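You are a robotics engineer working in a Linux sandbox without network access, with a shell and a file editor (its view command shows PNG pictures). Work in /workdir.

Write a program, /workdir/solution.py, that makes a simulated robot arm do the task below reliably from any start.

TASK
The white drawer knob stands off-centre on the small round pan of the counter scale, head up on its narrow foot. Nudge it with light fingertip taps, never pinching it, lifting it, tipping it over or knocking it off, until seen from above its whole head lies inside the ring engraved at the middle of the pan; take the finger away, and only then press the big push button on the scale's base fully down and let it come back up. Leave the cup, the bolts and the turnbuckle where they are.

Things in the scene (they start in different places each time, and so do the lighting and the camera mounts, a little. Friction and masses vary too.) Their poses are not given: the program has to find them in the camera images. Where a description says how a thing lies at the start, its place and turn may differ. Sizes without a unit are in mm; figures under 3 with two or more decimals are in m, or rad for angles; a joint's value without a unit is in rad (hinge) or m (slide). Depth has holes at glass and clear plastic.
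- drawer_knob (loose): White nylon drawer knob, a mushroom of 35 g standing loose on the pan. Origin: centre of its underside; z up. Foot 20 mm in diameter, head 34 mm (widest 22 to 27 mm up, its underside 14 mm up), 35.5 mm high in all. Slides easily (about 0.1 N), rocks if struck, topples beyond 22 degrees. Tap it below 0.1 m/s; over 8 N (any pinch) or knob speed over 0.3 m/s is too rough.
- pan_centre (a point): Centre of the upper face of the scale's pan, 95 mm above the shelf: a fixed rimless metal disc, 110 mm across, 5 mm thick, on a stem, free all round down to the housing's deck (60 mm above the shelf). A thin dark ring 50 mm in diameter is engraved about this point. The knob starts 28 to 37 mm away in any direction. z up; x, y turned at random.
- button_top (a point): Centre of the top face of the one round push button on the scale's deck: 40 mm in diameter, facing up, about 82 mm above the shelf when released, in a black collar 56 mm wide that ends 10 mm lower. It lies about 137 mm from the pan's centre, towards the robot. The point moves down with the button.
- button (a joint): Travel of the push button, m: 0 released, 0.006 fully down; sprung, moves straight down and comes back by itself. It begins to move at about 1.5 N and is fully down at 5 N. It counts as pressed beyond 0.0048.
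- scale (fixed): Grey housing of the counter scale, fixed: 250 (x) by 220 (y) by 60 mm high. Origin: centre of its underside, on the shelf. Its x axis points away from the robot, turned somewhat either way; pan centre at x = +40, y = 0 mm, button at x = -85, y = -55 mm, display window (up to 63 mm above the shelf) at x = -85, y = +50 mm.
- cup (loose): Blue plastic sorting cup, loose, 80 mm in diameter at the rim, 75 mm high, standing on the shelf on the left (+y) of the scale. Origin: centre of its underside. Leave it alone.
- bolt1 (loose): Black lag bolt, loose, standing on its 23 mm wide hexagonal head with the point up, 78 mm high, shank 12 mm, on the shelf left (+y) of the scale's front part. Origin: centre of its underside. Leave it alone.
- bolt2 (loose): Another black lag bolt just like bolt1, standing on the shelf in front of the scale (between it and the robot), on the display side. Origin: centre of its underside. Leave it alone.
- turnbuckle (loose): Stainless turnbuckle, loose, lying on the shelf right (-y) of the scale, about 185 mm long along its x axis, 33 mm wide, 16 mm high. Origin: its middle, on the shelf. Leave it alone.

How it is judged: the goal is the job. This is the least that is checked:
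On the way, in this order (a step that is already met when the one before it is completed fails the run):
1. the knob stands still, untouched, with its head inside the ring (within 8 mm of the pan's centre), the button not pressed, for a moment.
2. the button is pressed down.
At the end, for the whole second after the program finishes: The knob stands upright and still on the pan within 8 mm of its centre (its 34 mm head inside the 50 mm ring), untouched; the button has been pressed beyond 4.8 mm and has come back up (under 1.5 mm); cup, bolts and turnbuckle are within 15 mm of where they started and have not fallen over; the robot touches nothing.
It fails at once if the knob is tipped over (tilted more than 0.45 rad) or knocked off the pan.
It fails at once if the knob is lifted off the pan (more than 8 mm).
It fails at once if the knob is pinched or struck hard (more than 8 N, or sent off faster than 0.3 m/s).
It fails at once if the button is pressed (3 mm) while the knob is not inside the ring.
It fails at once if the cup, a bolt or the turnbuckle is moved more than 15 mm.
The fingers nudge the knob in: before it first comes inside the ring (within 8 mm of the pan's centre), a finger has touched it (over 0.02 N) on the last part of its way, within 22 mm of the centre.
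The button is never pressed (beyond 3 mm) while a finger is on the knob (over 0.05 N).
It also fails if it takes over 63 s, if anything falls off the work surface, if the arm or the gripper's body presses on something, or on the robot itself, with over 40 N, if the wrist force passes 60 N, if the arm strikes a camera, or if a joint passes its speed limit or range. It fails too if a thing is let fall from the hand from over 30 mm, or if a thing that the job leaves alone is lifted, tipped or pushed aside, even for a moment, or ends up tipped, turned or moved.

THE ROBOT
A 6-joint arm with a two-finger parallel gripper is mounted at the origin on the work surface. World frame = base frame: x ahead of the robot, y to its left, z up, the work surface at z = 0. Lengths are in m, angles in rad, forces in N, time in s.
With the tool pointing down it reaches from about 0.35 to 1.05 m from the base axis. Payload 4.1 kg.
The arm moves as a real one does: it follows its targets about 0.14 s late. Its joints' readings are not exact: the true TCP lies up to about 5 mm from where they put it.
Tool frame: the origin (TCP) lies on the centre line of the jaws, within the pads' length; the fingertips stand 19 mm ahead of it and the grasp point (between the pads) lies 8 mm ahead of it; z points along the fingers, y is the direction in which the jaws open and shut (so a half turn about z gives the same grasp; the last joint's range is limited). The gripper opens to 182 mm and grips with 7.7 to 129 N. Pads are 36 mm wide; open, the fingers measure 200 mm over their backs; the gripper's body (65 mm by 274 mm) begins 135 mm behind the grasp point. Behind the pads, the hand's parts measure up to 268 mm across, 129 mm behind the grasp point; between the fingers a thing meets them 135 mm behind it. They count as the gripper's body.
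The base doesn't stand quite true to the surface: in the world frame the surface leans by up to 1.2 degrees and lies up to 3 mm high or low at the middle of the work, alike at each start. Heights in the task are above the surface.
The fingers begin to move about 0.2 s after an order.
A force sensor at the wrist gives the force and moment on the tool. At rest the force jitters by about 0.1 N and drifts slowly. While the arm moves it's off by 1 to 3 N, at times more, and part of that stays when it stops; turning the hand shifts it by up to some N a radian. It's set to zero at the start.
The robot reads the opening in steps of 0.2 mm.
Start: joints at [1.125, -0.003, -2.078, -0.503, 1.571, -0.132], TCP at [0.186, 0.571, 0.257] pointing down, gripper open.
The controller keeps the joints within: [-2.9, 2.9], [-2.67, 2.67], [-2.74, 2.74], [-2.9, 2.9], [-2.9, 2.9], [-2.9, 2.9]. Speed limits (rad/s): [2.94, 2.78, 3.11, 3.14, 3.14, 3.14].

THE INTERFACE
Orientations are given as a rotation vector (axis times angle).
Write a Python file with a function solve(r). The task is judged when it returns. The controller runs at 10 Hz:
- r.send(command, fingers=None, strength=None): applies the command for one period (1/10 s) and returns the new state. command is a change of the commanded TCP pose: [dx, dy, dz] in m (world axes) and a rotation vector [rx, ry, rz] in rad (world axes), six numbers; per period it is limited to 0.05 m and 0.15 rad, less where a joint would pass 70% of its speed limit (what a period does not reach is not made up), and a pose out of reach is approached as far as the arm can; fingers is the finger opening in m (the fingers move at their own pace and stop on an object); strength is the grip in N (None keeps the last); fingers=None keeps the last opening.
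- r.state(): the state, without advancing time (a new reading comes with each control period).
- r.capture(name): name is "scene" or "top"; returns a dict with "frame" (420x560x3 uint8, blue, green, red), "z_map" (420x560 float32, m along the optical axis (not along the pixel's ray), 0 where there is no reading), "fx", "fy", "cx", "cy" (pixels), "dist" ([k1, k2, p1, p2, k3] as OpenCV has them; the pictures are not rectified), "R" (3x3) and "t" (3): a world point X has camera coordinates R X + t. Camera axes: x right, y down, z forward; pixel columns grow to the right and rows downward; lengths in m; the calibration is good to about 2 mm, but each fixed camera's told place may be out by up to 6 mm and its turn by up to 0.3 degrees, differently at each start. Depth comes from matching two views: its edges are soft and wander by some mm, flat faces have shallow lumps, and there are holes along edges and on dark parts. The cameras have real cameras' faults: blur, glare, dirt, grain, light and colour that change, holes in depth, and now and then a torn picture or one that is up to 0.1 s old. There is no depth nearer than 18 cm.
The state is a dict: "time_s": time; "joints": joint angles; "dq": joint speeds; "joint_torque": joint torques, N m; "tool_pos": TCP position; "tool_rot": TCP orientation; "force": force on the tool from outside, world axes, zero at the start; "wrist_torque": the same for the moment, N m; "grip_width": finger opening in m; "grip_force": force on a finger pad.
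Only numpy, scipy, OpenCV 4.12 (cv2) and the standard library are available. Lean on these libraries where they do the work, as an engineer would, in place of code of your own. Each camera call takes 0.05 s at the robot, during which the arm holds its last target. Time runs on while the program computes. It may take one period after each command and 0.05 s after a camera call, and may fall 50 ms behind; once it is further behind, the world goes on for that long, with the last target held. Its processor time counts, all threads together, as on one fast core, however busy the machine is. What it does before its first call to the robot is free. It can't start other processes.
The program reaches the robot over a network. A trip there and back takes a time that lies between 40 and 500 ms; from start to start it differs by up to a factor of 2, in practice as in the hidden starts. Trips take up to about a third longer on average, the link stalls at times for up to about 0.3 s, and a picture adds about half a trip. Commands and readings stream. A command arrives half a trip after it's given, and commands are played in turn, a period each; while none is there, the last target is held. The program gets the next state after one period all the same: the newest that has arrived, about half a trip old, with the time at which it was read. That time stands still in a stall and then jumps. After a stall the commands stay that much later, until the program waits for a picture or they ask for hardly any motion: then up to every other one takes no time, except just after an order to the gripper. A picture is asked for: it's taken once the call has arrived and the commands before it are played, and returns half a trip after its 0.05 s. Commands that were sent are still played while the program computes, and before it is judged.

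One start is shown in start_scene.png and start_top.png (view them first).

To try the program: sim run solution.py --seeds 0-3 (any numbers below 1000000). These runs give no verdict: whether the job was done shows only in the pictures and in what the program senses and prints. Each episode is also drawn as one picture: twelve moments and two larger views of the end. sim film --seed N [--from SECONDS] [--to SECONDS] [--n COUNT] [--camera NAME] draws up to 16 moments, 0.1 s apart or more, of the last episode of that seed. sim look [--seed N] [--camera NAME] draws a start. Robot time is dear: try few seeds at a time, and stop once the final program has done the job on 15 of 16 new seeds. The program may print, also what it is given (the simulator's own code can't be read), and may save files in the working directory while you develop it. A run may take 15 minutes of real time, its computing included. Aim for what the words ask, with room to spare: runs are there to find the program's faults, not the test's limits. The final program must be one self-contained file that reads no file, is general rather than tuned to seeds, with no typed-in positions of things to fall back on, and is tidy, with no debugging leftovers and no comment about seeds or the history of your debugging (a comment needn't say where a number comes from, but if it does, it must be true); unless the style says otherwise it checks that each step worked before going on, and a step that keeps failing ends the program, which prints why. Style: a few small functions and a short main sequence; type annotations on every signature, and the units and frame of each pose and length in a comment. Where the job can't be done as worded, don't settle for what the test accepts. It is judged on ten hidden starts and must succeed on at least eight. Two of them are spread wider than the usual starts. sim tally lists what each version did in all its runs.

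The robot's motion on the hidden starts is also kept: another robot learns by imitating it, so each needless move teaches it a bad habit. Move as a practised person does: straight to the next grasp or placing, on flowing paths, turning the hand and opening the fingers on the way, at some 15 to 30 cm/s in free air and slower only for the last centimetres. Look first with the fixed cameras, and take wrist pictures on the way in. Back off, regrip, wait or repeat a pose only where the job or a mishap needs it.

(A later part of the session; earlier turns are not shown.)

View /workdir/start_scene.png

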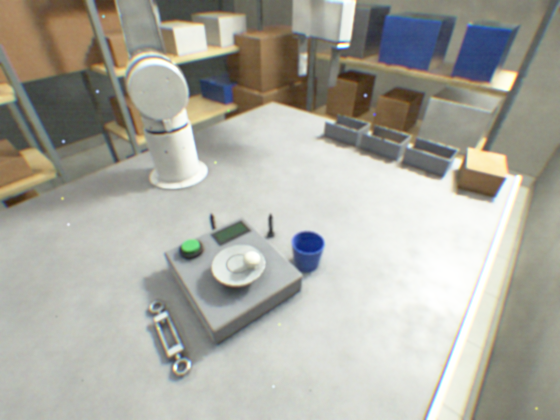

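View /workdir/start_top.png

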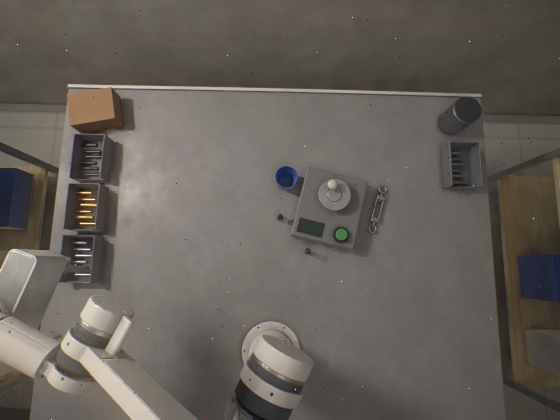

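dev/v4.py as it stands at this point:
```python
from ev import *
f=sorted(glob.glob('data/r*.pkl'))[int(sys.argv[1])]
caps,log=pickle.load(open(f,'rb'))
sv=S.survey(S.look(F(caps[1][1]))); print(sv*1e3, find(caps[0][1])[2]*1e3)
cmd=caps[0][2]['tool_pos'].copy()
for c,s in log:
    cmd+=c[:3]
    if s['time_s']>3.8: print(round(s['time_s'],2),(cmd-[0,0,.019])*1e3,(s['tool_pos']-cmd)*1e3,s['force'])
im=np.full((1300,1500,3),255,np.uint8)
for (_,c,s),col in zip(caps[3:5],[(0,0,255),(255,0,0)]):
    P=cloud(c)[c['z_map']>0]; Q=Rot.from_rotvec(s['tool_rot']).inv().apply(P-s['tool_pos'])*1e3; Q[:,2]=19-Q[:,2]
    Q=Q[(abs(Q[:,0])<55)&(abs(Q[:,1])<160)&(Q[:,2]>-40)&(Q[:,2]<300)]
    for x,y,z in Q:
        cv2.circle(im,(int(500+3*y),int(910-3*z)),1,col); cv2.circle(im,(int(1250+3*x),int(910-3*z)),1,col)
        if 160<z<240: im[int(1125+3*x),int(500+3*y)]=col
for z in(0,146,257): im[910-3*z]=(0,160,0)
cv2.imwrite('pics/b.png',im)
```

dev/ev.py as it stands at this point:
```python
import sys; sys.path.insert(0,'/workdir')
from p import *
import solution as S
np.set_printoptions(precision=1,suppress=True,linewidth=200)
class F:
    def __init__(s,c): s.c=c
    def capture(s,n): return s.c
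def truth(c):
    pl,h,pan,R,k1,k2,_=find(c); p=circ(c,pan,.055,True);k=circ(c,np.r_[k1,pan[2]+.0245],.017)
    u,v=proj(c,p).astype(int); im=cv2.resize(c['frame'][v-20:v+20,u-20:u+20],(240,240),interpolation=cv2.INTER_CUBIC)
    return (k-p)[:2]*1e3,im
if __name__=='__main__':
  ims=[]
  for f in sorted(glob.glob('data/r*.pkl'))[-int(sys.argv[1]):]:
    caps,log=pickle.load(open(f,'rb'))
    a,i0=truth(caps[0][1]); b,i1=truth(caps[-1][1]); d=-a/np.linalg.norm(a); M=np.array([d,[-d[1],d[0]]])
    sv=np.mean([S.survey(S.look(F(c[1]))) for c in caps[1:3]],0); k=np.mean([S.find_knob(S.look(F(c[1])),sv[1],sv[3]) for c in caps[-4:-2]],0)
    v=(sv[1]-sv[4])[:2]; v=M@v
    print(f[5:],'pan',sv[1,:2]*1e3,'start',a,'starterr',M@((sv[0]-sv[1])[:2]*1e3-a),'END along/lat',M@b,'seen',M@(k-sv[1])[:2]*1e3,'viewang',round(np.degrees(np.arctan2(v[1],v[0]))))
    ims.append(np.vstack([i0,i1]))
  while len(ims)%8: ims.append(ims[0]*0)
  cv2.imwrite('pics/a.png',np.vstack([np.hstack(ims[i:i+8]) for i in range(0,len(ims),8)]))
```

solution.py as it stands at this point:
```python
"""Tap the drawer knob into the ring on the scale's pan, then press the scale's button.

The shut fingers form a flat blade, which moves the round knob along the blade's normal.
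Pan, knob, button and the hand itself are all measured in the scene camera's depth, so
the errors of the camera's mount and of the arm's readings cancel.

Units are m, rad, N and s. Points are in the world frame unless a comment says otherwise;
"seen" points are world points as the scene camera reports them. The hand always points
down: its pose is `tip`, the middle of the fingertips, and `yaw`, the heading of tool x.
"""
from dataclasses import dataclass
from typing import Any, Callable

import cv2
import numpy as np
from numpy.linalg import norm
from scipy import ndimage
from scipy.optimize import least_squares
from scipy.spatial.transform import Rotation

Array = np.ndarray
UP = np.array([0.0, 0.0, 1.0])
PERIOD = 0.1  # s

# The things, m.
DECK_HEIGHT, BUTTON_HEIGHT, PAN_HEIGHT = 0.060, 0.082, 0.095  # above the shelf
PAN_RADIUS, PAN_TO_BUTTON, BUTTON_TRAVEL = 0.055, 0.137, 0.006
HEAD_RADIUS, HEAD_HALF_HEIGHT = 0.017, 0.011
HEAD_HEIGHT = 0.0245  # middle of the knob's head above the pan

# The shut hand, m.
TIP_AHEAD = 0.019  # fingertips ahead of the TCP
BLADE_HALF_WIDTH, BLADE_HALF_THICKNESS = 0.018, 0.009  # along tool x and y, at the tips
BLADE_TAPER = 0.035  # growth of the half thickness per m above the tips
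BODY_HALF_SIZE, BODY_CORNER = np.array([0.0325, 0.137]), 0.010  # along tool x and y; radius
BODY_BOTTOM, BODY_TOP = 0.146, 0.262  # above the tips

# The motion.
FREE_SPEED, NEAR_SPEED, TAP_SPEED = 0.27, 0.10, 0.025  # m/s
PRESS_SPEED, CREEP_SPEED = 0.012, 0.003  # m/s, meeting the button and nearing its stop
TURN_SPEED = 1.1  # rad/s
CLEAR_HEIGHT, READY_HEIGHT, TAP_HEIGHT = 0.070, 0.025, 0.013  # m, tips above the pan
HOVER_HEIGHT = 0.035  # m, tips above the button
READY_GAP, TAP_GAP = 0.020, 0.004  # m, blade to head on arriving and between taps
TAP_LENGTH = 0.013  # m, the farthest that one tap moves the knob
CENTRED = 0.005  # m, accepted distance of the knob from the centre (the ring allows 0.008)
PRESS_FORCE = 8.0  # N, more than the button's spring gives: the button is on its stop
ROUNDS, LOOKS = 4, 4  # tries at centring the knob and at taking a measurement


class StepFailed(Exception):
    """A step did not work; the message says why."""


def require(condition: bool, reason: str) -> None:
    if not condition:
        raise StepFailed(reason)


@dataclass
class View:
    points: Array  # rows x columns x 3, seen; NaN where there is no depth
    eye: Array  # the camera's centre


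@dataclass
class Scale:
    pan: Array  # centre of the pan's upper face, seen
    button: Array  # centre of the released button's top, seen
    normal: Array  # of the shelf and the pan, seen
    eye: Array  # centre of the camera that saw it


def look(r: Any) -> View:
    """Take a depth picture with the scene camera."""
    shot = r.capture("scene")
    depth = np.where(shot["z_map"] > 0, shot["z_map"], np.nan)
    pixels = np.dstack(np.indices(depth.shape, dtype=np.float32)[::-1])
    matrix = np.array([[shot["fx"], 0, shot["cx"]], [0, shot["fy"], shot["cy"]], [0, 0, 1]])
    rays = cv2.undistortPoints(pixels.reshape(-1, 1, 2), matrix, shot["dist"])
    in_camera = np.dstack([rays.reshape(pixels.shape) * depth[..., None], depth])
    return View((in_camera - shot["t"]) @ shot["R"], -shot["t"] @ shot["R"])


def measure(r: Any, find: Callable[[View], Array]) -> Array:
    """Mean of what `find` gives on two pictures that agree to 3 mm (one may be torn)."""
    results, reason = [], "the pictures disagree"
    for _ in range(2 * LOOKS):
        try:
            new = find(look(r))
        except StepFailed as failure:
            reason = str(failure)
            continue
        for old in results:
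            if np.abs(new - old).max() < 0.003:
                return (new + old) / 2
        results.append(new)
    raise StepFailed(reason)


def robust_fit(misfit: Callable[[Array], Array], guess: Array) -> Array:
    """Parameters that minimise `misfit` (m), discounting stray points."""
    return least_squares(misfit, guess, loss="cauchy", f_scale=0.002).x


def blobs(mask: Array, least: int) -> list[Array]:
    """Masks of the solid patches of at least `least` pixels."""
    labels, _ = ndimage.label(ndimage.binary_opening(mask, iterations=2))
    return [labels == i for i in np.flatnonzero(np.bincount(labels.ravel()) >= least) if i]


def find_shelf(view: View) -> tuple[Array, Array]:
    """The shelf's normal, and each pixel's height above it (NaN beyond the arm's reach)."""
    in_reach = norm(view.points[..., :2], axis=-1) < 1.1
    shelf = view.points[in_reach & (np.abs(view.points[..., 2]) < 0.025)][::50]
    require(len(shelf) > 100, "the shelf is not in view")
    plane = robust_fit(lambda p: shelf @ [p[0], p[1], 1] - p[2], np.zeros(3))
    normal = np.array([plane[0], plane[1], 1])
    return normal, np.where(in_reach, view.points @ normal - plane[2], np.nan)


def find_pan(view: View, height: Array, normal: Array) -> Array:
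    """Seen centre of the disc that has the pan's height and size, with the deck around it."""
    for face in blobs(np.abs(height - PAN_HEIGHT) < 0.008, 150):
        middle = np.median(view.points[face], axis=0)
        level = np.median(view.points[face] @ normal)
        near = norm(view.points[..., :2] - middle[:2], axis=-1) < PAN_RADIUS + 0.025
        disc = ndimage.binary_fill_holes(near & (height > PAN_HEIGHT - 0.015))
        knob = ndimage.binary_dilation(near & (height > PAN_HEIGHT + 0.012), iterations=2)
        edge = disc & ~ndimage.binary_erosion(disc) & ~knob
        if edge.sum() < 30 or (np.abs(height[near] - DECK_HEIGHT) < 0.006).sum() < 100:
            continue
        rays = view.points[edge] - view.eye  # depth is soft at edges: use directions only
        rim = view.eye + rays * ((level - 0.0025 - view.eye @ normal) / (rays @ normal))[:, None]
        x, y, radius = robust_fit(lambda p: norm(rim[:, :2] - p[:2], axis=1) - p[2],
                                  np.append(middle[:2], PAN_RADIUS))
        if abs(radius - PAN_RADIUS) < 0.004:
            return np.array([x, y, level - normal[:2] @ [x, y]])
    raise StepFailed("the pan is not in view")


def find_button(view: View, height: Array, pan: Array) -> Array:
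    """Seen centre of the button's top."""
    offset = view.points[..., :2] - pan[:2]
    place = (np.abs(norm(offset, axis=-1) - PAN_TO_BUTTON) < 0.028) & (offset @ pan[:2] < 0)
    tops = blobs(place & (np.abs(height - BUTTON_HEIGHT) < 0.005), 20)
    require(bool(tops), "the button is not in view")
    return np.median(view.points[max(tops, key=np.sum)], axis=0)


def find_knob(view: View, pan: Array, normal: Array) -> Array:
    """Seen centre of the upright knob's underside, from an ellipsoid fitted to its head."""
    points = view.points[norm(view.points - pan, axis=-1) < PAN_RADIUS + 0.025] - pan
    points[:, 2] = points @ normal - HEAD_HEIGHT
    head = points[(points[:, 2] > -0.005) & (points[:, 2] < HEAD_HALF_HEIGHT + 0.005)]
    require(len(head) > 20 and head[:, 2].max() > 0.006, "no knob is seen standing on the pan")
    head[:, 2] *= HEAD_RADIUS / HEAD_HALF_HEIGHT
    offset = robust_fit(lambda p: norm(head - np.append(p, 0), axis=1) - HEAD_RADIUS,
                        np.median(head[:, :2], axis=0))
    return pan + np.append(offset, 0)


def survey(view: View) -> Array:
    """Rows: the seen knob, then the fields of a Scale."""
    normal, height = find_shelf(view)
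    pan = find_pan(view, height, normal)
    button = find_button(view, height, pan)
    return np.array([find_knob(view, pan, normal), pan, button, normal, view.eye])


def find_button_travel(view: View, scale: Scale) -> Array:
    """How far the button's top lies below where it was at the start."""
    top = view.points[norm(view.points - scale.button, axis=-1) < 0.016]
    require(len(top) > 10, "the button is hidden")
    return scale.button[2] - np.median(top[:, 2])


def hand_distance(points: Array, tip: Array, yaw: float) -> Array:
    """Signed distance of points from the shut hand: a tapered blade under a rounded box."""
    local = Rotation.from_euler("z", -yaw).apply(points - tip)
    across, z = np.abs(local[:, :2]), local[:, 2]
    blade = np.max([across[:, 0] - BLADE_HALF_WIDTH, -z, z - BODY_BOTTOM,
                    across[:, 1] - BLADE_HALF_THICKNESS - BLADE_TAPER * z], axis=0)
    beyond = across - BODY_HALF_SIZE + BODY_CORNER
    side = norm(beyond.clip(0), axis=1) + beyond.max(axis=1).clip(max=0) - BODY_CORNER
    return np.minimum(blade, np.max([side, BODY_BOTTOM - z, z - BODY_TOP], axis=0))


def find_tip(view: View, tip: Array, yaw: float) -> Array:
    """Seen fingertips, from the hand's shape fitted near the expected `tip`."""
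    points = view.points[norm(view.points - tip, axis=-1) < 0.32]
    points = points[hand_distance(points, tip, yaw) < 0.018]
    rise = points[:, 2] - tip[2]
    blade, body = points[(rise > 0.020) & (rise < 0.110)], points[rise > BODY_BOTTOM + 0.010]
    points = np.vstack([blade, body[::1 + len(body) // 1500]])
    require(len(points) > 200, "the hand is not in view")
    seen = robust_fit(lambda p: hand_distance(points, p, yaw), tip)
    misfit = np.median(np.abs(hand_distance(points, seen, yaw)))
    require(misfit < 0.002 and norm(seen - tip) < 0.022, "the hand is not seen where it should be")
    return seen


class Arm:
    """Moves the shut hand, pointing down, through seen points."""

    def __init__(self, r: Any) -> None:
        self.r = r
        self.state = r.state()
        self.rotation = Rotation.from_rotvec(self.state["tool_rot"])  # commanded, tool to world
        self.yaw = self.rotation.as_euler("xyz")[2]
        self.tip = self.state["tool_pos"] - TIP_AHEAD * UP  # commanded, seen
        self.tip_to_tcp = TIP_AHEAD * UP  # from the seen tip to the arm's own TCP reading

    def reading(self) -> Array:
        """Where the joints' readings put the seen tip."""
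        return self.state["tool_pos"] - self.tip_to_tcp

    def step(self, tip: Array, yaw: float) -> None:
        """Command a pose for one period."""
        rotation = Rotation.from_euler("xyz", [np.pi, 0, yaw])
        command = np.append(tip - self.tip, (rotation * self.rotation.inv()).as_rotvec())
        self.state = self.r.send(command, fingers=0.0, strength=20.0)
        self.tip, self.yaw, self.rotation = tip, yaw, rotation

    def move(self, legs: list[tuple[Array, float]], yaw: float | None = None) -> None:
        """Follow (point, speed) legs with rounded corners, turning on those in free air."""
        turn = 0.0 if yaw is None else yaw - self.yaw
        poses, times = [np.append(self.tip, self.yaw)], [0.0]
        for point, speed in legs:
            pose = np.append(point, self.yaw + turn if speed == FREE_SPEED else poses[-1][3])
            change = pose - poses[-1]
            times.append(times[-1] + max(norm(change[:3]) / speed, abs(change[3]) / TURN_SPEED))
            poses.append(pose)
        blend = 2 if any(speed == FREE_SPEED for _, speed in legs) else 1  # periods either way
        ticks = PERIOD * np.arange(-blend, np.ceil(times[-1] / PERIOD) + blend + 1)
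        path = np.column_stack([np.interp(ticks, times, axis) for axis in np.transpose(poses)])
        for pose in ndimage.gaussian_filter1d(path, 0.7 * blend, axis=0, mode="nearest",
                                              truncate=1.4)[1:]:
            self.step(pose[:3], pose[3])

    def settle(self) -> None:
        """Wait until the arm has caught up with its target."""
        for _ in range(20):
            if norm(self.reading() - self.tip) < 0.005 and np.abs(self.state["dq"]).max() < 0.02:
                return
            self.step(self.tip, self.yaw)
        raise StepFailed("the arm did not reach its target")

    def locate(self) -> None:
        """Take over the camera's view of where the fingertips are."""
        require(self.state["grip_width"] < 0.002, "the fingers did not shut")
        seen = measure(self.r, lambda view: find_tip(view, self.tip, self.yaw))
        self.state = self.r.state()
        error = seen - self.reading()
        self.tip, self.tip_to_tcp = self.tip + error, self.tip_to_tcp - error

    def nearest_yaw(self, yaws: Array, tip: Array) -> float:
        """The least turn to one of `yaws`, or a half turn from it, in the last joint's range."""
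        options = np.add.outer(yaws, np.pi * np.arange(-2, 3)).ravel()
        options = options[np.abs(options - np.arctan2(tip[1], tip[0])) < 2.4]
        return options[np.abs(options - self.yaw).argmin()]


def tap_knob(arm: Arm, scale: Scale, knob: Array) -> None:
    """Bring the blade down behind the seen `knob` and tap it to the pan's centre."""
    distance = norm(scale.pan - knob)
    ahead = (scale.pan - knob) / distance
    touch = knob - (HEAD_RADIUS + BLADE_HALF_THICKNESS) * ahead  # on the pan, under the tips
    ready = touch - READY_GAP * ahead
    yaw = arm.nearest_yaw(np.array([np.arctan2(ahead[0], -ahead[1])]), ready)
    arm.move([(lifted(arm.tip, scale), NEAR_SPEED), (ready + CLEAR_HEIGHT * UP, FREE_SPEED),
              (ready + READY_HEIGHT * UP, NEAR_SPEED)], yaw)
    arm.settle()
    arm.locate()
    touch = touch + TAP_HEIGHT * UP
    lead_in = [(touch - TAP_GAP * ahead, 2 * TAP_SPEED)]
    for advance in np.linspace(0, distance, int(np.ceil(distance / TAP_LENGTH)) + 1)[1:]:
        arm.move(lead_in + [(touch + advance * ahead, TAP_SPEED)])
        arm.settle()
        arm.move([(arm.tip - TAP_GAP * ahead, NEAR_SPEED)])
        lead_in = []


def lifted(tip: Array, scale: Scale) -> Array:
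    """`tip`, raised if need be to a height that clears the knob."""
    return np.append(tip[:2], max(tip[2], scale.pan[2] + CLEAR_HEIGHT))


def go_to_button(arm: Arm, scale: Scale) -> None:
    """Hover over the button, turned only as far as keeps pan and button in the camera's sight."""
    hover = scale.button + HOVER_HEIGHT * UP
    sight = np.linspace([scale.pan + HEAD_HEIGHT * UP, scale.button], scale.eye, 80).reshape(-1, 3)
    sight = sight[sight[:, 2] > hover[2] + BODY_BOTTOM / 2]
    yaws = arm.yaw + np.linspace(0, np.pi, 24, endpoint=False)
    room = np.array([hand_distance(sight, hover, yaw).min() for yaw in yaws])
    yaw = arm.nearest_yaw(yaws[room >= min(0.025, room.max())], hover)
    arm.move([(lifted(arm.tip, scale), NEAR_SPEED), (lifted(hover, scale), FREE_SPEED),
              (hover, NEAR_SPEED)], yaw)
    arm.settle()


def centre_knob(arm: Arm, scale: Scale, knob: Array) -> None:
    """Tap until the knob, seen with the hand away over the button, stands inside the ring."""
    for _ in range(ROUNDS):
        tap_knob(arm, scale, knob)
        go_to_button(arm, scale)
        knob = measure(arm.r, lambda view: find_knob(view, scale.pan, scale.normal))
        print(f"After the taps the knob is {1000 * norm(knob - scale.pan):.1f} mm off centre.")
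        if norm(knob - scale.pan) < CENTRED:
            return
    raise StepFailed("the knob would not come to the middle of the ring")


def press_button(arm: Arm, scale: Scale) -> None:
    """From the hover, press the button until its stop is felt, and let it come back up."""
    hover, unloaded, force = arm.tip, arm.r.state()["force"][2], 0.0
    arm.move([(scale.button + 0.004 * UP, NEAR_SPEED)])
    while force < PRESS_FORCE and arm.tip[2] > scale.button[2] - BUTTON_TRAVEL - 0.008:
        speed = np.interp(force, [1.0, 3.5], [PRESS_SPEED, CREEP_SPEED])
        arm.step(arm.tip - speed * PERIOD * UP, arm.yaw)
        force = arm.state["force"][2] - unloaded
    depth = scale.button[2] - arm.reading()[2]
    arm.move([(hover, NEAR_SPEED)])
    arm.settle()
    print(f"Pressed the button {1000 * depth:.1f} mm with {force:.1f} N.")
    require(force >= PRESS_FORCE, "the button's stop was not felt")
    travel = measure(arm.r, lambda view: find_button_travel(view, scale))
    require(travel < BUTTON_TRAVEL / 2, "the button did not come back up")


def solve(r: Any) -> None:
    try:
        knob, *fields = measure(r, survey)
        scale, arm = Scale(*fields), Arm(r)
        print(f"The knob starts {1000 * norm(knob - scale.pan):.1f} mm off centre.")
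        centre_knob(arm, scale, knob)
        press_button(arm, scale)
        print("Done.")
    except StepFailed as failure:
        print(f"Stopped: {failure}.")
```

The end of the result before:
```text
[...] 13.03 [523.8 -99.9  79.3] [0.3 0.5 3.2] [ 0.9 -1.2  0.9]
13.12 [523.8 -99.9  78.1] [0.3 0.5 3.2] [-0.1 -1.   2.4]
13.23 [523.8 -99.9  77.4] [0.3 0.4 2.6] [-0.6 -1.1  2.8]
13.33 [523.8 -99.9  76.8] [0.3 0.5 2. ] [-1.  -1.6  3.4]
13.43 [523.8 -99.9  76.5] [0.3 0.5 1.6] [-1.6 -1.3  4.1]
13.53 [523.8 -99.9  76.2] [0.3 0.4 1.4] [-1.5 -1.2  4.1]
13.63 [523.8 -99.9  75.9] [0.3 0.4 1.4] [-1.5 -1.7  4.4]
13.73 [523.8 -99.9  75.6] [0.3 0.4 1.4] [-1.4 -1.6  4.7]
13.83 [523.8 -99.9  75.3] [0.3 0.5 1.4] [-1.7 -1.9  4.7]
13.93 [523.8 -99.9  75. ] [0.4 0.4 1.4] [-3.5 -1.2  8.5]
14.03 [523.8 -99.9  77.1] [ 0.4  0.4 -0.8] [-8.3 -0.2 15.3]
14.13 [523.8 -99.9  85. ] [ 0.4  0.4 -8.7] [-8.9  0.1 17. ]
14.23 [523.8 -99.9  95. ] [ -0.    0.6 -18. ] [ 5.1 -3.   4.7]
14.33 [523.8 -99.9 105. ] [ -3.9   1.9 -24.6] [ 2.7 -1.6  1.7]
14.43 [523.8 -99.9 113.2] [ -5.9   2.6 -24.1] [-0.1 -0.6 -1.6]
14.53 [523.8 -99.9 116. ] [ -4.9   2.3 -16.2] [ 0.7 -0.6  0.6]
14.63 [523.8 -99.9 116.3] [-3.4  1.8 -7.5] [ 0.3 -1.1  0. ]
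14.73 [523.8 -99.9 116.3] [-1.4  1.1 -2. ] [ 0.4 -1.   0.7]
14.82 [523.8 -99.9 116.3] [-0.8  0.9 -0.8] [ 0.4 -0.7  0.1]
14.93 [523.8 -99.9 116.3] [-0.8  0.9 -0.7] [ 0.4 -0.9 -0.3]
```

```bash
cd /workdir; python3 dev/v4.py -1 | head -50; cat > dev/v5.py <<'E'
from ev import *
f=sorted(glob.glob('data/r*.pkl'))[int(sys.argv[1])]
caps,log=pickle.load(open(f,'rb'))
sv=np.mean([S.survey(S.look(F(c[1]))) for c in caps[1:3]],0)
for n,c,s in caps:
    if n=='scene':
        v=S.look(F(c)); nn,h=S.find_shelf(v)
        try: p=(S.find_pan(v,h,nn)-sv[1])*1e3
        except Exception as e: p=e
        print(s['time_s'],(S.find_knob(v,sv[1],sv[3])-sv[1])*1e3,p)
E
python3 dev/v5.py -1; sim film --seed 1 --from 5 --to 8 --n 12
```

```text
[[ 617.7   41.4   90. ]
 [ 609.1   30.    90. ]
 [ 517.4  -71.3   77.5]
 [   7.3    5.  1000. ]
 [ 849.7 -495.3  538.1]] [602.1  41.1  92.5]
3.82 [645.7  77.4 118.2] [ 2.8  1.5 17.8] [ 0.8  0.8 -0.6]
3.91 [645.7  77.4 115.6] [ 4.3  1.1 13.7] [-0.1  0.7  0.2]
4.01 [645.7  77.4 114.9] [2.2 0.8 6.7] [-0.3  1.2 -1.2]
4.11 [645.7  77.4 114.9] [0.8 0.5 2.4] [ 0.7  1.  -0.9]
4.22 [645.7  77.4 114.9] [0.7 0.3 1.5] [ 0.3  0.5 -0.1]
4.65 [645.2  76.7 114.4] [0.9 0.8 1.7] [0.2 0.4 0. ]
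4.76 [643.3  73.9 112.4] [2.6 3.5 3.4] [0.5 0.6 0.2]
4.85 [640.8  70.4 109.8] [4.8 6.1 5.5] [1.  1.  0.8]
4.95 [638.4  67.  107.5] [5.3 7.  5.8] [0.3 0.3 0. ]
5.05 [636.3  64.1 106.1] [4.6 6.4 4.3] [-0.2  0.8  0.1]
5.15 [634.6  61.9 105.7] [3.5 5.6 1.9] [0.4 0.7 0.5]
5.25 [633.1  60.  105.7] [ 2.7  4.6 -0.4] [ 0.1  1.1 -0.6]
5.35 [631.5  58.  105.7] [ 2.3  4.4 -2.3] [0.3 0.2 0.2]
5.45 [630.3  56.4 105.7] [ 1.9  4.  -2.8] [ 0.3  0.5 -0.4]
5.55 [630.   56.  105.7] [ 1.1  2.6 -1.5] [0.7 0.8 0.1]
5.65 [630.   56.  105.7] [ 0.5  1.2 -0.2] [ 0.1  0.7 -0.3]
5.75 [630.   56.  105.7] [0.2 0.6 0.5] [0.2 1.  0. ]
5.85 [630.5  56.7 105.7] [-0.3 -0.2  0.7] [0.2 0.7 0.1]
5.95 [631.9  58.5 105.7] [-1.7 -1.9  0.6] [ 0.1  0.8 -0.1]
6.05 [632.4  59.1 105.7] [-2.2 -2.6  0.7] [ 0.2  0.9 -0. ]
6.15 [632.1  58.7 105.7] [-1.9 -2.2  0.6] [0.1 0.7 0.1]
6.26 [630.9  57.2 105.7] [-0.7 -0.7  0.6] [ 0.1  0.9 -0. ]
6.35 [629.3  55.2 105.7] [0.8 1.3 0.6] [ 0.1  0.6 -0.2]
6.45 [627.8  53.2 105.7] [2.4 3.3 0.7] [ 0.1  0.7 -0. ]
6.55 [626.5  51.5 105.7] [3.8 5.  0.7] [ 0.1  0.8 -0. ]
6.65 [625.8  50.7 105.7] [4.4 5.8 0.7] [ 0.4  0.8 -0.3]
6.76 [625.7  50.5 105.7] [3.2 4.5 0.9] [0.5 0.8 0.5]
6.85 [625.7  50.5 105.7] [1.6 2.8 0.7] [ 0.2  1.2 -0.3]
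6.95 [625.7  50.5 105.7] [0.8 1.6 0.8] [0.3 1.  0. ]
7.05 [626.2  51.2 105.7] [0.1 0.4 0.9] [ 0.9  0.7 -0.2]
7.15 [627.6  53.  105.7] [-1.4 -1.6  0.8] [0.6 0.8 0.2]
7.25 [628.1  53.7 105.7] [-1.9 -2.3  0.8] [0.5 0.7 0. ]
7.35 [628.1  53.7 106.8] [-1.9 -2.3 -0.3] [ 0.5  0.6 -0. ]
7.45 [628.1  53.7 110.3] [-1.9 -2.3 -3.7] [0.6 0.8 0.1]
7.55 [628.1  53.7 116.8] [ -1.7  -2.3 -10. ] [0.3 0.5 0.2]
7.65 [628.1  53.7 125.7] [ -1.8  -2.3 -17.6] [ 0.3  0.2 -1.1]
7.75 [628.1  53.7 135.7] [ -1.2  -2.3 -20.9] [ 0.1 -0.2  0. ]
7.85 [627.6  53.  145.4] [  0.5  -1.7 -20. ] [-0.4  1.  -0.3]
7.95 [624.4  49.3 153.6] [  4.3   2.9 -16.9] [1.3 0.8 0.7]
8.05 [616.6  40.4 159.2] [ 11.3  12.2 -12.3] [-0.   1.6 -0.2]
8.16 [603.7  25.6 162. ] [21.6 26.8 -4.9] [ 0.8  2.1 -1.3]
8.25 [587.4   6.8 162.7] [34.3 38.9  3. ] [1.1 2.5 1.6]
8.35 [569.7 -13.5 162.7] [38.6 43.9  5. ] [-0.2  1.4  0.1]
8.45 [552.3 -33.5 162.5] [39.2 45.   5.2] [ 1.5  1.1 -0.2]
8.55 [537.2 -50.9 161.1] [36.2 42.2  6.3] [-0.1  1.5  0. ]
0.2583 [ 8.9 11.1  0. ] [ 0.2 -0.3  0.1]
0.5083 [ 8.3 10.7  0. ] [-0.2  0.3 -0.1]
4.3583 [ 9.8 12.9  0. ] [ 0.1  0.3 -0.3]
4.5 [12.2 12.4  0. ] [ 0.1  0.4 -0. ]
9.6917 [4.8 3.8 0. ] [-0.2  0.2 -0.5]
9.85 [3.1 2.5 0. ] [ 0.1 -0.2 -0.1]
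12.2833 [4.7 3.8 0. ] [ 0.3  0.  -0.1]
12.4417 [6.2 3.8 0. ] [ 0.1  1.2 -0.4]
16.3833 [2.1 0.1 0. ] [-0.1  0.1 -0.1]
16.525 [ 1.7 -0.   0. ] [ 0.3  0.2 -0.2]
19.675 [-0.2 -0.8  0. ] [ 0.3  0.4 -0.2]
19.8167 [2.3 0.  0. ] [-0.  -0.4  0.1]
picture: /workdir/pics/part_0_1.png
Exception ignored on flushing sys.stdout:
BrokenPipeError: [Errno 32] Broken pipe
```

```bash
cd /workdir; python3 - <<'E'
s=open('solution.py').read()
def rep(a,b):
    global s
    assert s.count(a)==1,a; s=s.replace(a,b)
def between(a,b,n):
    global s
    i=s.index(a); j=s.index(b,i); s=s[:i]+n+s[j:]
rep("0.146, 0.262","0.146, 0.263")
rep("= 0.012, 0.003 ","= 0.010, 0.002 ")
rep("READY_GAP, TAP_GAP = 0.020, 0.004  # m, blade to head on arriving and between taps\n",
    "READY_GAP, TAP_GAP = 0.020, 0.006  # m, blade to head on arriving and between taps\nSHORTFALL = 0.0015  # m by which a slow stroke ends short of its target\n")
rep("ROUNDS, LOOKS = 4, 4  # tries at centring the knob and at taking a measurement","ROUNDS, LOOKS = 4, 3  # tries at centring the knob; pictures in a measurement")
between('    """Mean of what','def robust_fit','''    """Median of what `find` gives on a few pictures, which outvotes a torn one."""
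    results, reason = [], ""
    for _ in range(3 * LOOKS):
        try:
            results.append(find(look(r)))
        except StepFailed as failure:
            reason = str(failure)
        if len(results) == LOOKS:
            return np.median(results, axis=0)
    raise StepFailed(reason)


''')
rep("blend = 2 if","blend = 3 if")
rep('''        for pose in ndimage.gaussian_filter1d(path, 0.7 * blend, axis=0, mode="nearest",
                                              truncate=1.4)[1:]:
''','''        path = ndimage.gaussian_filter1d(path, blend / 1.6, axis=0, mode="nearest", truncate=1.6)
        for pose in path[1:]:
''')
between("def tap_knob","def go_to_button",'''def lifted(tip: Array, scale: Scale) -> Array:
    """`tip`, raised if need be to a height that clears the knob."""
    return np.append(tip[:2], max(tip[2], scale.pan[2] + CLEAR_HEIGHT))


def tap_knob(arm: Arm, scale: Scale, knob: Array) -> Array:
    """Tap the seen `knob` to the pan's centre; returns the seen point by which to leave it."""
    distance = norm(scale.pan - knob)
    ahead = (scale.pan - knob) / distance
    touch = knob - (HEAD_RADIUS + BLADE_HALF_THICKNESS) * ahead + TAP_HEIGHT * UP
    ready = touch - READY_GAP * ahead + (READY_HEIGHT - TAP_HEIGHT) * UP
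    yaw = arm.nearest_yaw(np.array([np.arctan2(ahead[0], -ahead[1])]), ready)
    arm.move([(lifted(arm.tip, scale), NEAR_SPEED), (lifted(ready, scale), FREE_SPEED),
              (ready, NEAR_SPEED)], yaw)
    arm.settle()
    arm.locate()
    taps = int(np.ceil(distance / TAP_LENGTH))
    stops = np.linspace(touch, touch + distance * ahead, taps + 1)
    for start, end in zip(stops, stops[1:]):
        arm.move([(start - TAP_GAP * ahead, CLOSE_SPEED)])
        arm.move([(end + SHORTFALL * ahead, TAP_SPEED)])
        arm.settle()
    return arm.tip + TAP_GAP * (UP - 2 * ahead)


''')
rep("FREE_SPEED, NEAR_SPEED, TAP_SPEED = 0.27, 0.10, 0.025","FREE_SPEED, NEAR_SPEED, CLOSE_SPEED, TAP_SPEED = 0.27, 0.10, 0.05, 0.025")
rep("TAP_LENGTH = 0.013","TAP_LENGTH = 0.014")
rep('''def go_to_button(arm: Arm, scale: Scale) -> None:
    """Hover over the button, turned only as far as keeps pan and button in the camera's sight."""''','''def go_to_button(arm: Arm, scale: Scale, way_out: Array) -> None:
    """Hover over the button, turning only if the hand would hide the pan or the button."""''')
rep('''    arm.move([(lifted(arm.tip, scale), NEAR_SPEED), (lifted(hover, scale), FREE_SPEED),
              (hover, NEAR_SPEED)], yaw)''','''    arm.move([(way_out, CLOSE_SPEED), (lifted(way_out, scale), NEAR_SPEED),
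              (lifted(hover, scale), FREE_SPEED), (hover, NEAR_SPEED)], yaw)''')
rep('''        tap_knob(arm, scale, knob)
        go_to_button(arm, scale)''','''        way_out = tap_knob(arm, scale, knob)
        go_to_button(arm, scale, way_out)''')
between("    hover, unloaded, force","    arm.move([(hover, NEAR_SPEED)])",'''    hover, unloaded, force = arm.tip, arm.r.state()["force"][2], 0.0
    arm.move([(scale.button + 0.005 * UP, NEAR_SPEED)])
    while force < PRESS_FORCE and arm.tip[2] > scale.button[2] - BUTTON_TRAVEL - 0.008:
        progress = max(force / SPRING_FORCE, (scale.button[2] - arm.tip[2]) / BUTTON_TRAVEL)
        speed = 0.0 if arm.stalled else np.interp(progress, [0.3, 0.7], [PRESS_SPEED, CREEP_SPEED])
        arm.step(arm.tip - speed * PERIOD * UP, arm.yaw)
        force = arm.state["force"][2] - unloaded
    depth = scale.button[2] - arm.reading()[2]
''')
rep('''    print(f"Pressed the button {1000 * depth:.1f} mm with {force:.1f} N.")
    require(force >= PRESS_FORCE, "the button's stop was not felt")''','''    print(f"Pressed the button about {1000 * depth:.0f} mm, with {force:.1f} N.")
    require(force >= PRESS_FORCE and depth > 0, "the button's stop was not felt")''')
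rep("PRESS_FORCE = 8.0  # N, more than the button's spring gives: the button is on its stop","SPRING_FORCE, PRESS_FORCE = 5.0, 8.0  # N: the button fully down; firmly on its stop")
rep('''        self.state = self.r.send(command, fingers=0.0, strength=20.0)
''','''        state = self.r.send(command, fingers=0.0, strength=20.0)
        self.state, self.stalled = state, state["time_s"] == self.state["time_s"]
''')
rep('''        self.state = r.state()
''','''        self.state = r.state()
        self.stalled = False  # whether the link brought no new reading in the last period
''')
open('solution.py','w').write(s)
E
rm data/r*.pkl; sed -i 's/caps\[1:3\]/caps[1:4]/; s/caps\[-4:-2\]/caps[-5:-2]/' dev/ev.py
cat solution.py dev/tail.py > dev/t.py; sim run dev/t.py --seeds 4-11 | grep -v drawn; python3 dev/ev.py 8
```

View /workdir/pics/a.png

```text
seed 4: ran (19.27 s, 0.24 s of it while the program computed)
  peaks (forces smoothed over 0.04 s; joint_speed as a share of its limit): {'wrist_N': 18.44, 'joint_speed': 0.26}
  printed:
    The knob starts 24.9 mm off centre.
    locate [-4.4  0.4  2. ] yaw 1.84 t 5.2167
    After the taps the knob is 0.9 mm off centre.
    Pressed the button about 6 mm, with 11.6 N.
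    Done.
    T 15.9167
    /workdir/data/r217227232.pkl
seed 5: ran (21.12 s, 0.23 s of it while the program computed)
  peaks (forces smoothed over 0.04 s; joint_speed as a share of its limit): {'wrist_N': 16.51, 'joint_speed': 0.24}
  printed:
    The knob starts 30.2 mm off centre.
    locate [ 0.5  1.9 -2.8] yaw 0.74 t 5.4917
    After the taps the knob is 2.7 mm off centre.
    Pressed the button about 6 mm, with 10.5 N.
    Done.
    T 17.7667
    /workdir/data/r217228505.pkl
seed 6: ran (18.74 s, 0.25 s of it while the program computed)
  peaks (forces smoothed over 0.04 s; joint_speed as a share of its limit): {'wrist_N': 17.3, 'joint_speed': 0.25}
  printed:
    The knob starts 25.2 mm off centre.
    locate [-1.1  3.5 -0.7] yaw -0.46 t 5.35
    After the taps the knob is 3.0 mm off centre.
    Pressed the button about 4 mm, with 11.7 N.
    Done.
    T 15.2667
    /workdir/data/r217227412.pkl
seed 7: ran (17.32 s, 0.25 s of it while the program computed)
  peaks (forces smoothed over 0.04 s; joint_speed as a share of its limit): {'wrist_N': 20.04, 'joint_speed': 0.23}
  printed:
    The knob starts 8.1 mm off centre.
    locate [-1.1  2.9 -1.8] yaw 0.55 t 5.0167
    After the taps the knob is 4.6 mm off centre.
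    Pressed the button about 5 mm, with 8.5 N.
    Done.
    T 13.9417
    /workdir/data/r217226427.pkl
seed 8: ran (18.82 s, 0.3 s of it while the program computed)
  peaks (forces smoothed over 0.04 s; joint_speed as a share of its limit): {'wrist_N': 14.99, 'joint_speed': 0.23}
  printed:
    The knob starts 24.2 mm off centre.
    locate [ 4.5  1.5 -5.3] yaw 0.33 t 5.4417
    After the taps the knob is 1.8 mm off centre.
    Pressed the button about 4 mm, with 8.2 N.
    Done.
    T 15.4083
    /workdir/data/r217241113.pkl
seed 9: ran (19.97 s, 0.24 s of it while the program computed)
  peaks (forces smoothed over 0.04 s; joint_speed as a share of its limit): {'wrist_N': 13.87, 'joint_speed': 0.26}
  printed:
    The knob starts 31.7 mm off centre.
    locate [-6.7  3.4  0.2] yaw 0.15 t 4.9083
    After the taps the knob is 0.6 mm off centre.
    Pressed the button about 4 mm, with 8.8 N.
    Done.
    T 16.5583
    /workdir/data/r217242466.pkl
seed 10: ran (20.24 s, 0.24 s of it while the program computed)
  peaks (forces smoothed over 0.04 s; joint_speed as a share of its limit): {'wrist_N': 19.65, 'joint_speed': 0.29}
  printed:
    The knob starts 30.4 mm off centre.
    locate [ 0.5  4.6 -0.2] yaw 0.34 t 5.5167
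    After the taps the knob is 3.1 mm off centre.
    Pressed the button about 5 mm, with 11.9 N.
    Done.
    T 16.9
    /workdir/data/r217242658.pkl
seed 11: ran (20.43 s, 0.27 s of it while the program computed)
  peaks (forces smoothed over 0.04 s; joint_speed as a share of its limit): {'wrist_N': 14.46, 'joint_speed': 0.29}
  printed:
    The knob starts 29.6 mm off centre.
    locate [-4.1 -1.  -3.7] yaw 0.97 t 5.325
    After the taps the knob is 4.2 mm off centre.
    Pressed the button about 6 mm, with 8.0 N.
    Done.
    T 17.0917
    /workdir/data/r217243168.pkl
8 run
r217226427.pkl pan [705.6 121.2] start [ 4.2 -9.4] starterr [ 2.2 -1.2] END along/lat [3.1 1.3] seen [4.5 0.6] viewang -12
r217227232.pkl pan [636.5  22.4] start [-23.6  -7.7] starterr [0.5 1.5] END along/lat [ 1.2 -1. ] seen [ 1.7 -0.2] viewang 97
r217227412.pkl pan [629.4 -82. ] start [-11.6 -22.7] starterr [ 0.4 -0.1] END along/lat [ 2.9 -1.2] seen [ 2.4 -1.5] viewang 56
r217228505.pkl pan [676.1 -53.2] start [ 21.4 -21. ] starterr [-0.1  1.6] END along/lat [ 3.4 -1.4] seen [ 2.3 -1.8] viewang -23
r217241113.pkl pan [707.1  61.8] start [  8.2 -23.1] starterr [0.2 0.2] END along/lat [-2.2 -4.1] seen [ 1.4 -0.7] viewang -2
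r217242466.pkl pan [596.2 -11.9] start [-3.9 32.3] starterr [ 0.5 -0.7] END along/lat [0.1 0.7] seen [ 0.2 -0.6] viewang -157
r217242658.pkl pan [ 554.7 -137.9] start [ 10.  -28.9] starterr [ 0.2 -0.7] END along/lat [ 3.4 -2.5] seen [ 2.8 -2.6] viewang 23
r217243168.pkl pan [563.7 -71.7] start [ 24.  -20.7] starterr [ 2.4 -3.4] END along/lat [0.7 4.6] seen [3.5 2.3] viewang -13
```

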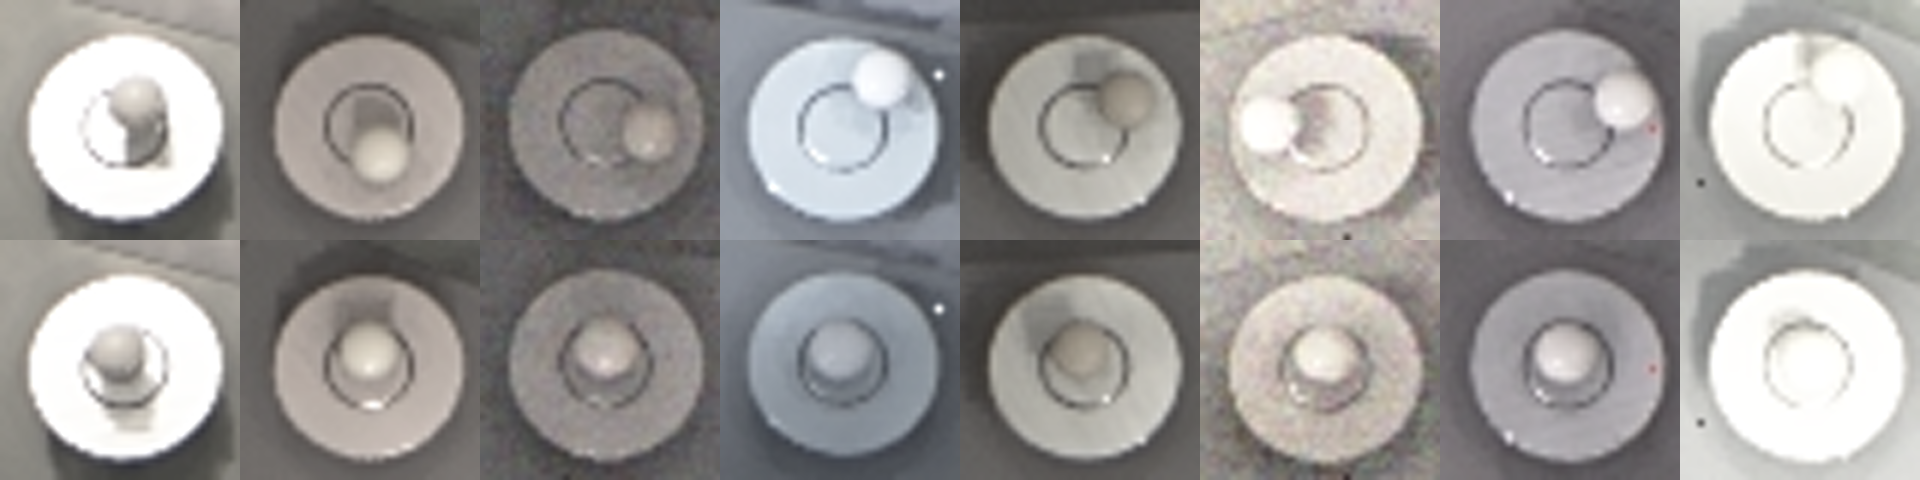

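```bash
cd /workdir; cat > dev/v6.py <<'E'
from ev import *
im=np.full((1400,1600,3),255,np.uint8)
for i,f in enumerate(sorted(glob.glob('data/r*.pkl'))):
    caps,log=pickle.load(open(f,'rb')); n,c,s=caps[5]
    v=S.look(F(c)); yaw=Rot.from_rotvec(s['tool_rot']).as_euler('xyz')[2]; tip=S.find_tip(v,s['tool_pos']-[0,0,.019],yaw)
    R=Rot.from_euler('z',-yaw); P=v.points[np.isfinite(v.points[...,0])]; Q=R.apply(P-tip)*1e3; e=R.apply(v.eye-tip); Q[:,:2]*=np.sign(e[:2])
    Q=Q[(abs(Q[:,0])<50)&(abs(Q[:,1])<150)&(Q[:,2]>-5)&(Q[:,2]<290)]
    md=lambda m,k:np.median(Q[m,k]) if m.any() else np.nan
    print(f[5:],'ang',round(np.degrees(np.arctan2(abs(e[0]),abs(e[1])))),'blade y',np.array([md((abs(Q[:,0])<11)&(abs(Q[:,1])<22)&(abs(Q[:,2]-z)<10),1) for z in(15,35,55,75,95)]),
      'blade x',round(md((abs(Q[:,1])<6)&(abs(Q[:,2]-45)<25),0),1),'end',round(md((abs(Q[:,0])<15)&(abs(Q[:,2]-200)<40)&(Q[:,1]>100),1),1),'side',round(md((abs(Q[:,1])<100)&(abs(Q[:,2]-200)<40)&(Q[:,0]>10),0),1))
    # commanded vs. read position at the end of the last tap
    sv=S.survey(S.look(F(caps[1][1]))); a=(sv[1]-sv[0]); a/=np.linalg.norm(a)
    cmd=caps[0][2]['tool_pos']+np.cumsum([c[:3] for c,_ in log],0); rd=np.array([x['tool_pos'] for _,x in log]); m=(rd[:,2]<sv[1,2]+.05)&(np.linalg.norm((rd-sv[1])[:,:2],axis=1)<.08)
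    print('   short',round(((cmd[m]@a).max()-(rd[m]@a).max())*1e3,1), ((rd[m]-sv[1])@a*1e3)[8:] if i in(3,6) else '')
E
python3 dev/v6.py
```

```text
r217226427.pkl ang 21 blade y [ 7.8  9.8 11.6 11.9 13.3] blade x 18.1 end 137.2 side 32.4
   short -1.1 
r217227232.pkl ang 72 blade y [ 9.6  9.4 10.4 11.7  2.5] blade x 16.5 end 136.6 side 32.8
   short -0.3 
r217227412.pkl ang 63 blade y [ 9.7 10.3 11.  11.6 13.3] blade x 17.7 end 136.9 side 32.7
   short -0.2 
r217228505.pkl ang 24 blade y [ 8.8 10.2 11.  12.1 14.3] blade x 18.5 end 137.0 side 32.4
   short -0.2 [-65.7 -64.6 -63.  -60.4 -57.5 -54.8 -52.3 -49.8 -47.5 -45.8 -45.4 -45.4 -45.5 -45.5 -46.1 -48.9 -50.4 -50.1 -50.  -49.6 -46.5 -43.2 -41.  -39.9 -38.7 -37.2 -36.3 -35.8 -35.7 -35.6 -36.2 -38.8 -40.3
 -40.5 -40.5 -40.1 -37.2 -34.  -31.4 -29.1 -27.1 -25.9 -25.5 -25.4 -25.4 -25.4 -25.5 -26.5 -29.1 -31.3]
r217241113.pkl ang 2 blade y [10.  11.6 13.   nan  nan] blade x 18.0 end 137.0 side 35.7
   short -0.8 
r217242466.pkl ang 19 blade y [ 9.  10.8 10.7 12.1 12.6] blade x 17.7 end 137.3 side 32.9
   short 0.3 
r217242658.pkl ang 26 blade y [ 9.5 10.2 11.2 12.4 13.5] blade x 18.9 end 137.1 side 32.7
   short -0.3 [-68.2 -67.  -65.4 -62.2 -59.  -56.7 -54.5 -52.2 -49.8 -48.2 -47.7 -47.8 -47.7 -47.8 -48.8 -51.  -52.1 -52.2 -52.2 -51.7 -49.5 -46.1 -42.1 -39.2 -38.1 -37.8 -37.8 -37.8 -37.8 -38.5 -40.4 -41.6 -41.6
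 -41.7 -41.4 -39.3 -36.  -32.3 -29.5 -28.1 -27.7 -27.7 -27.7 -28.  -28.  -27.7 -30.5 -34.5]
r217243168.pkl ang 23 blade y [ 8.7 10.  10.3 11.6 12.2] blade x 18.1 end 137.5 side 32.5
   short -0.1
```

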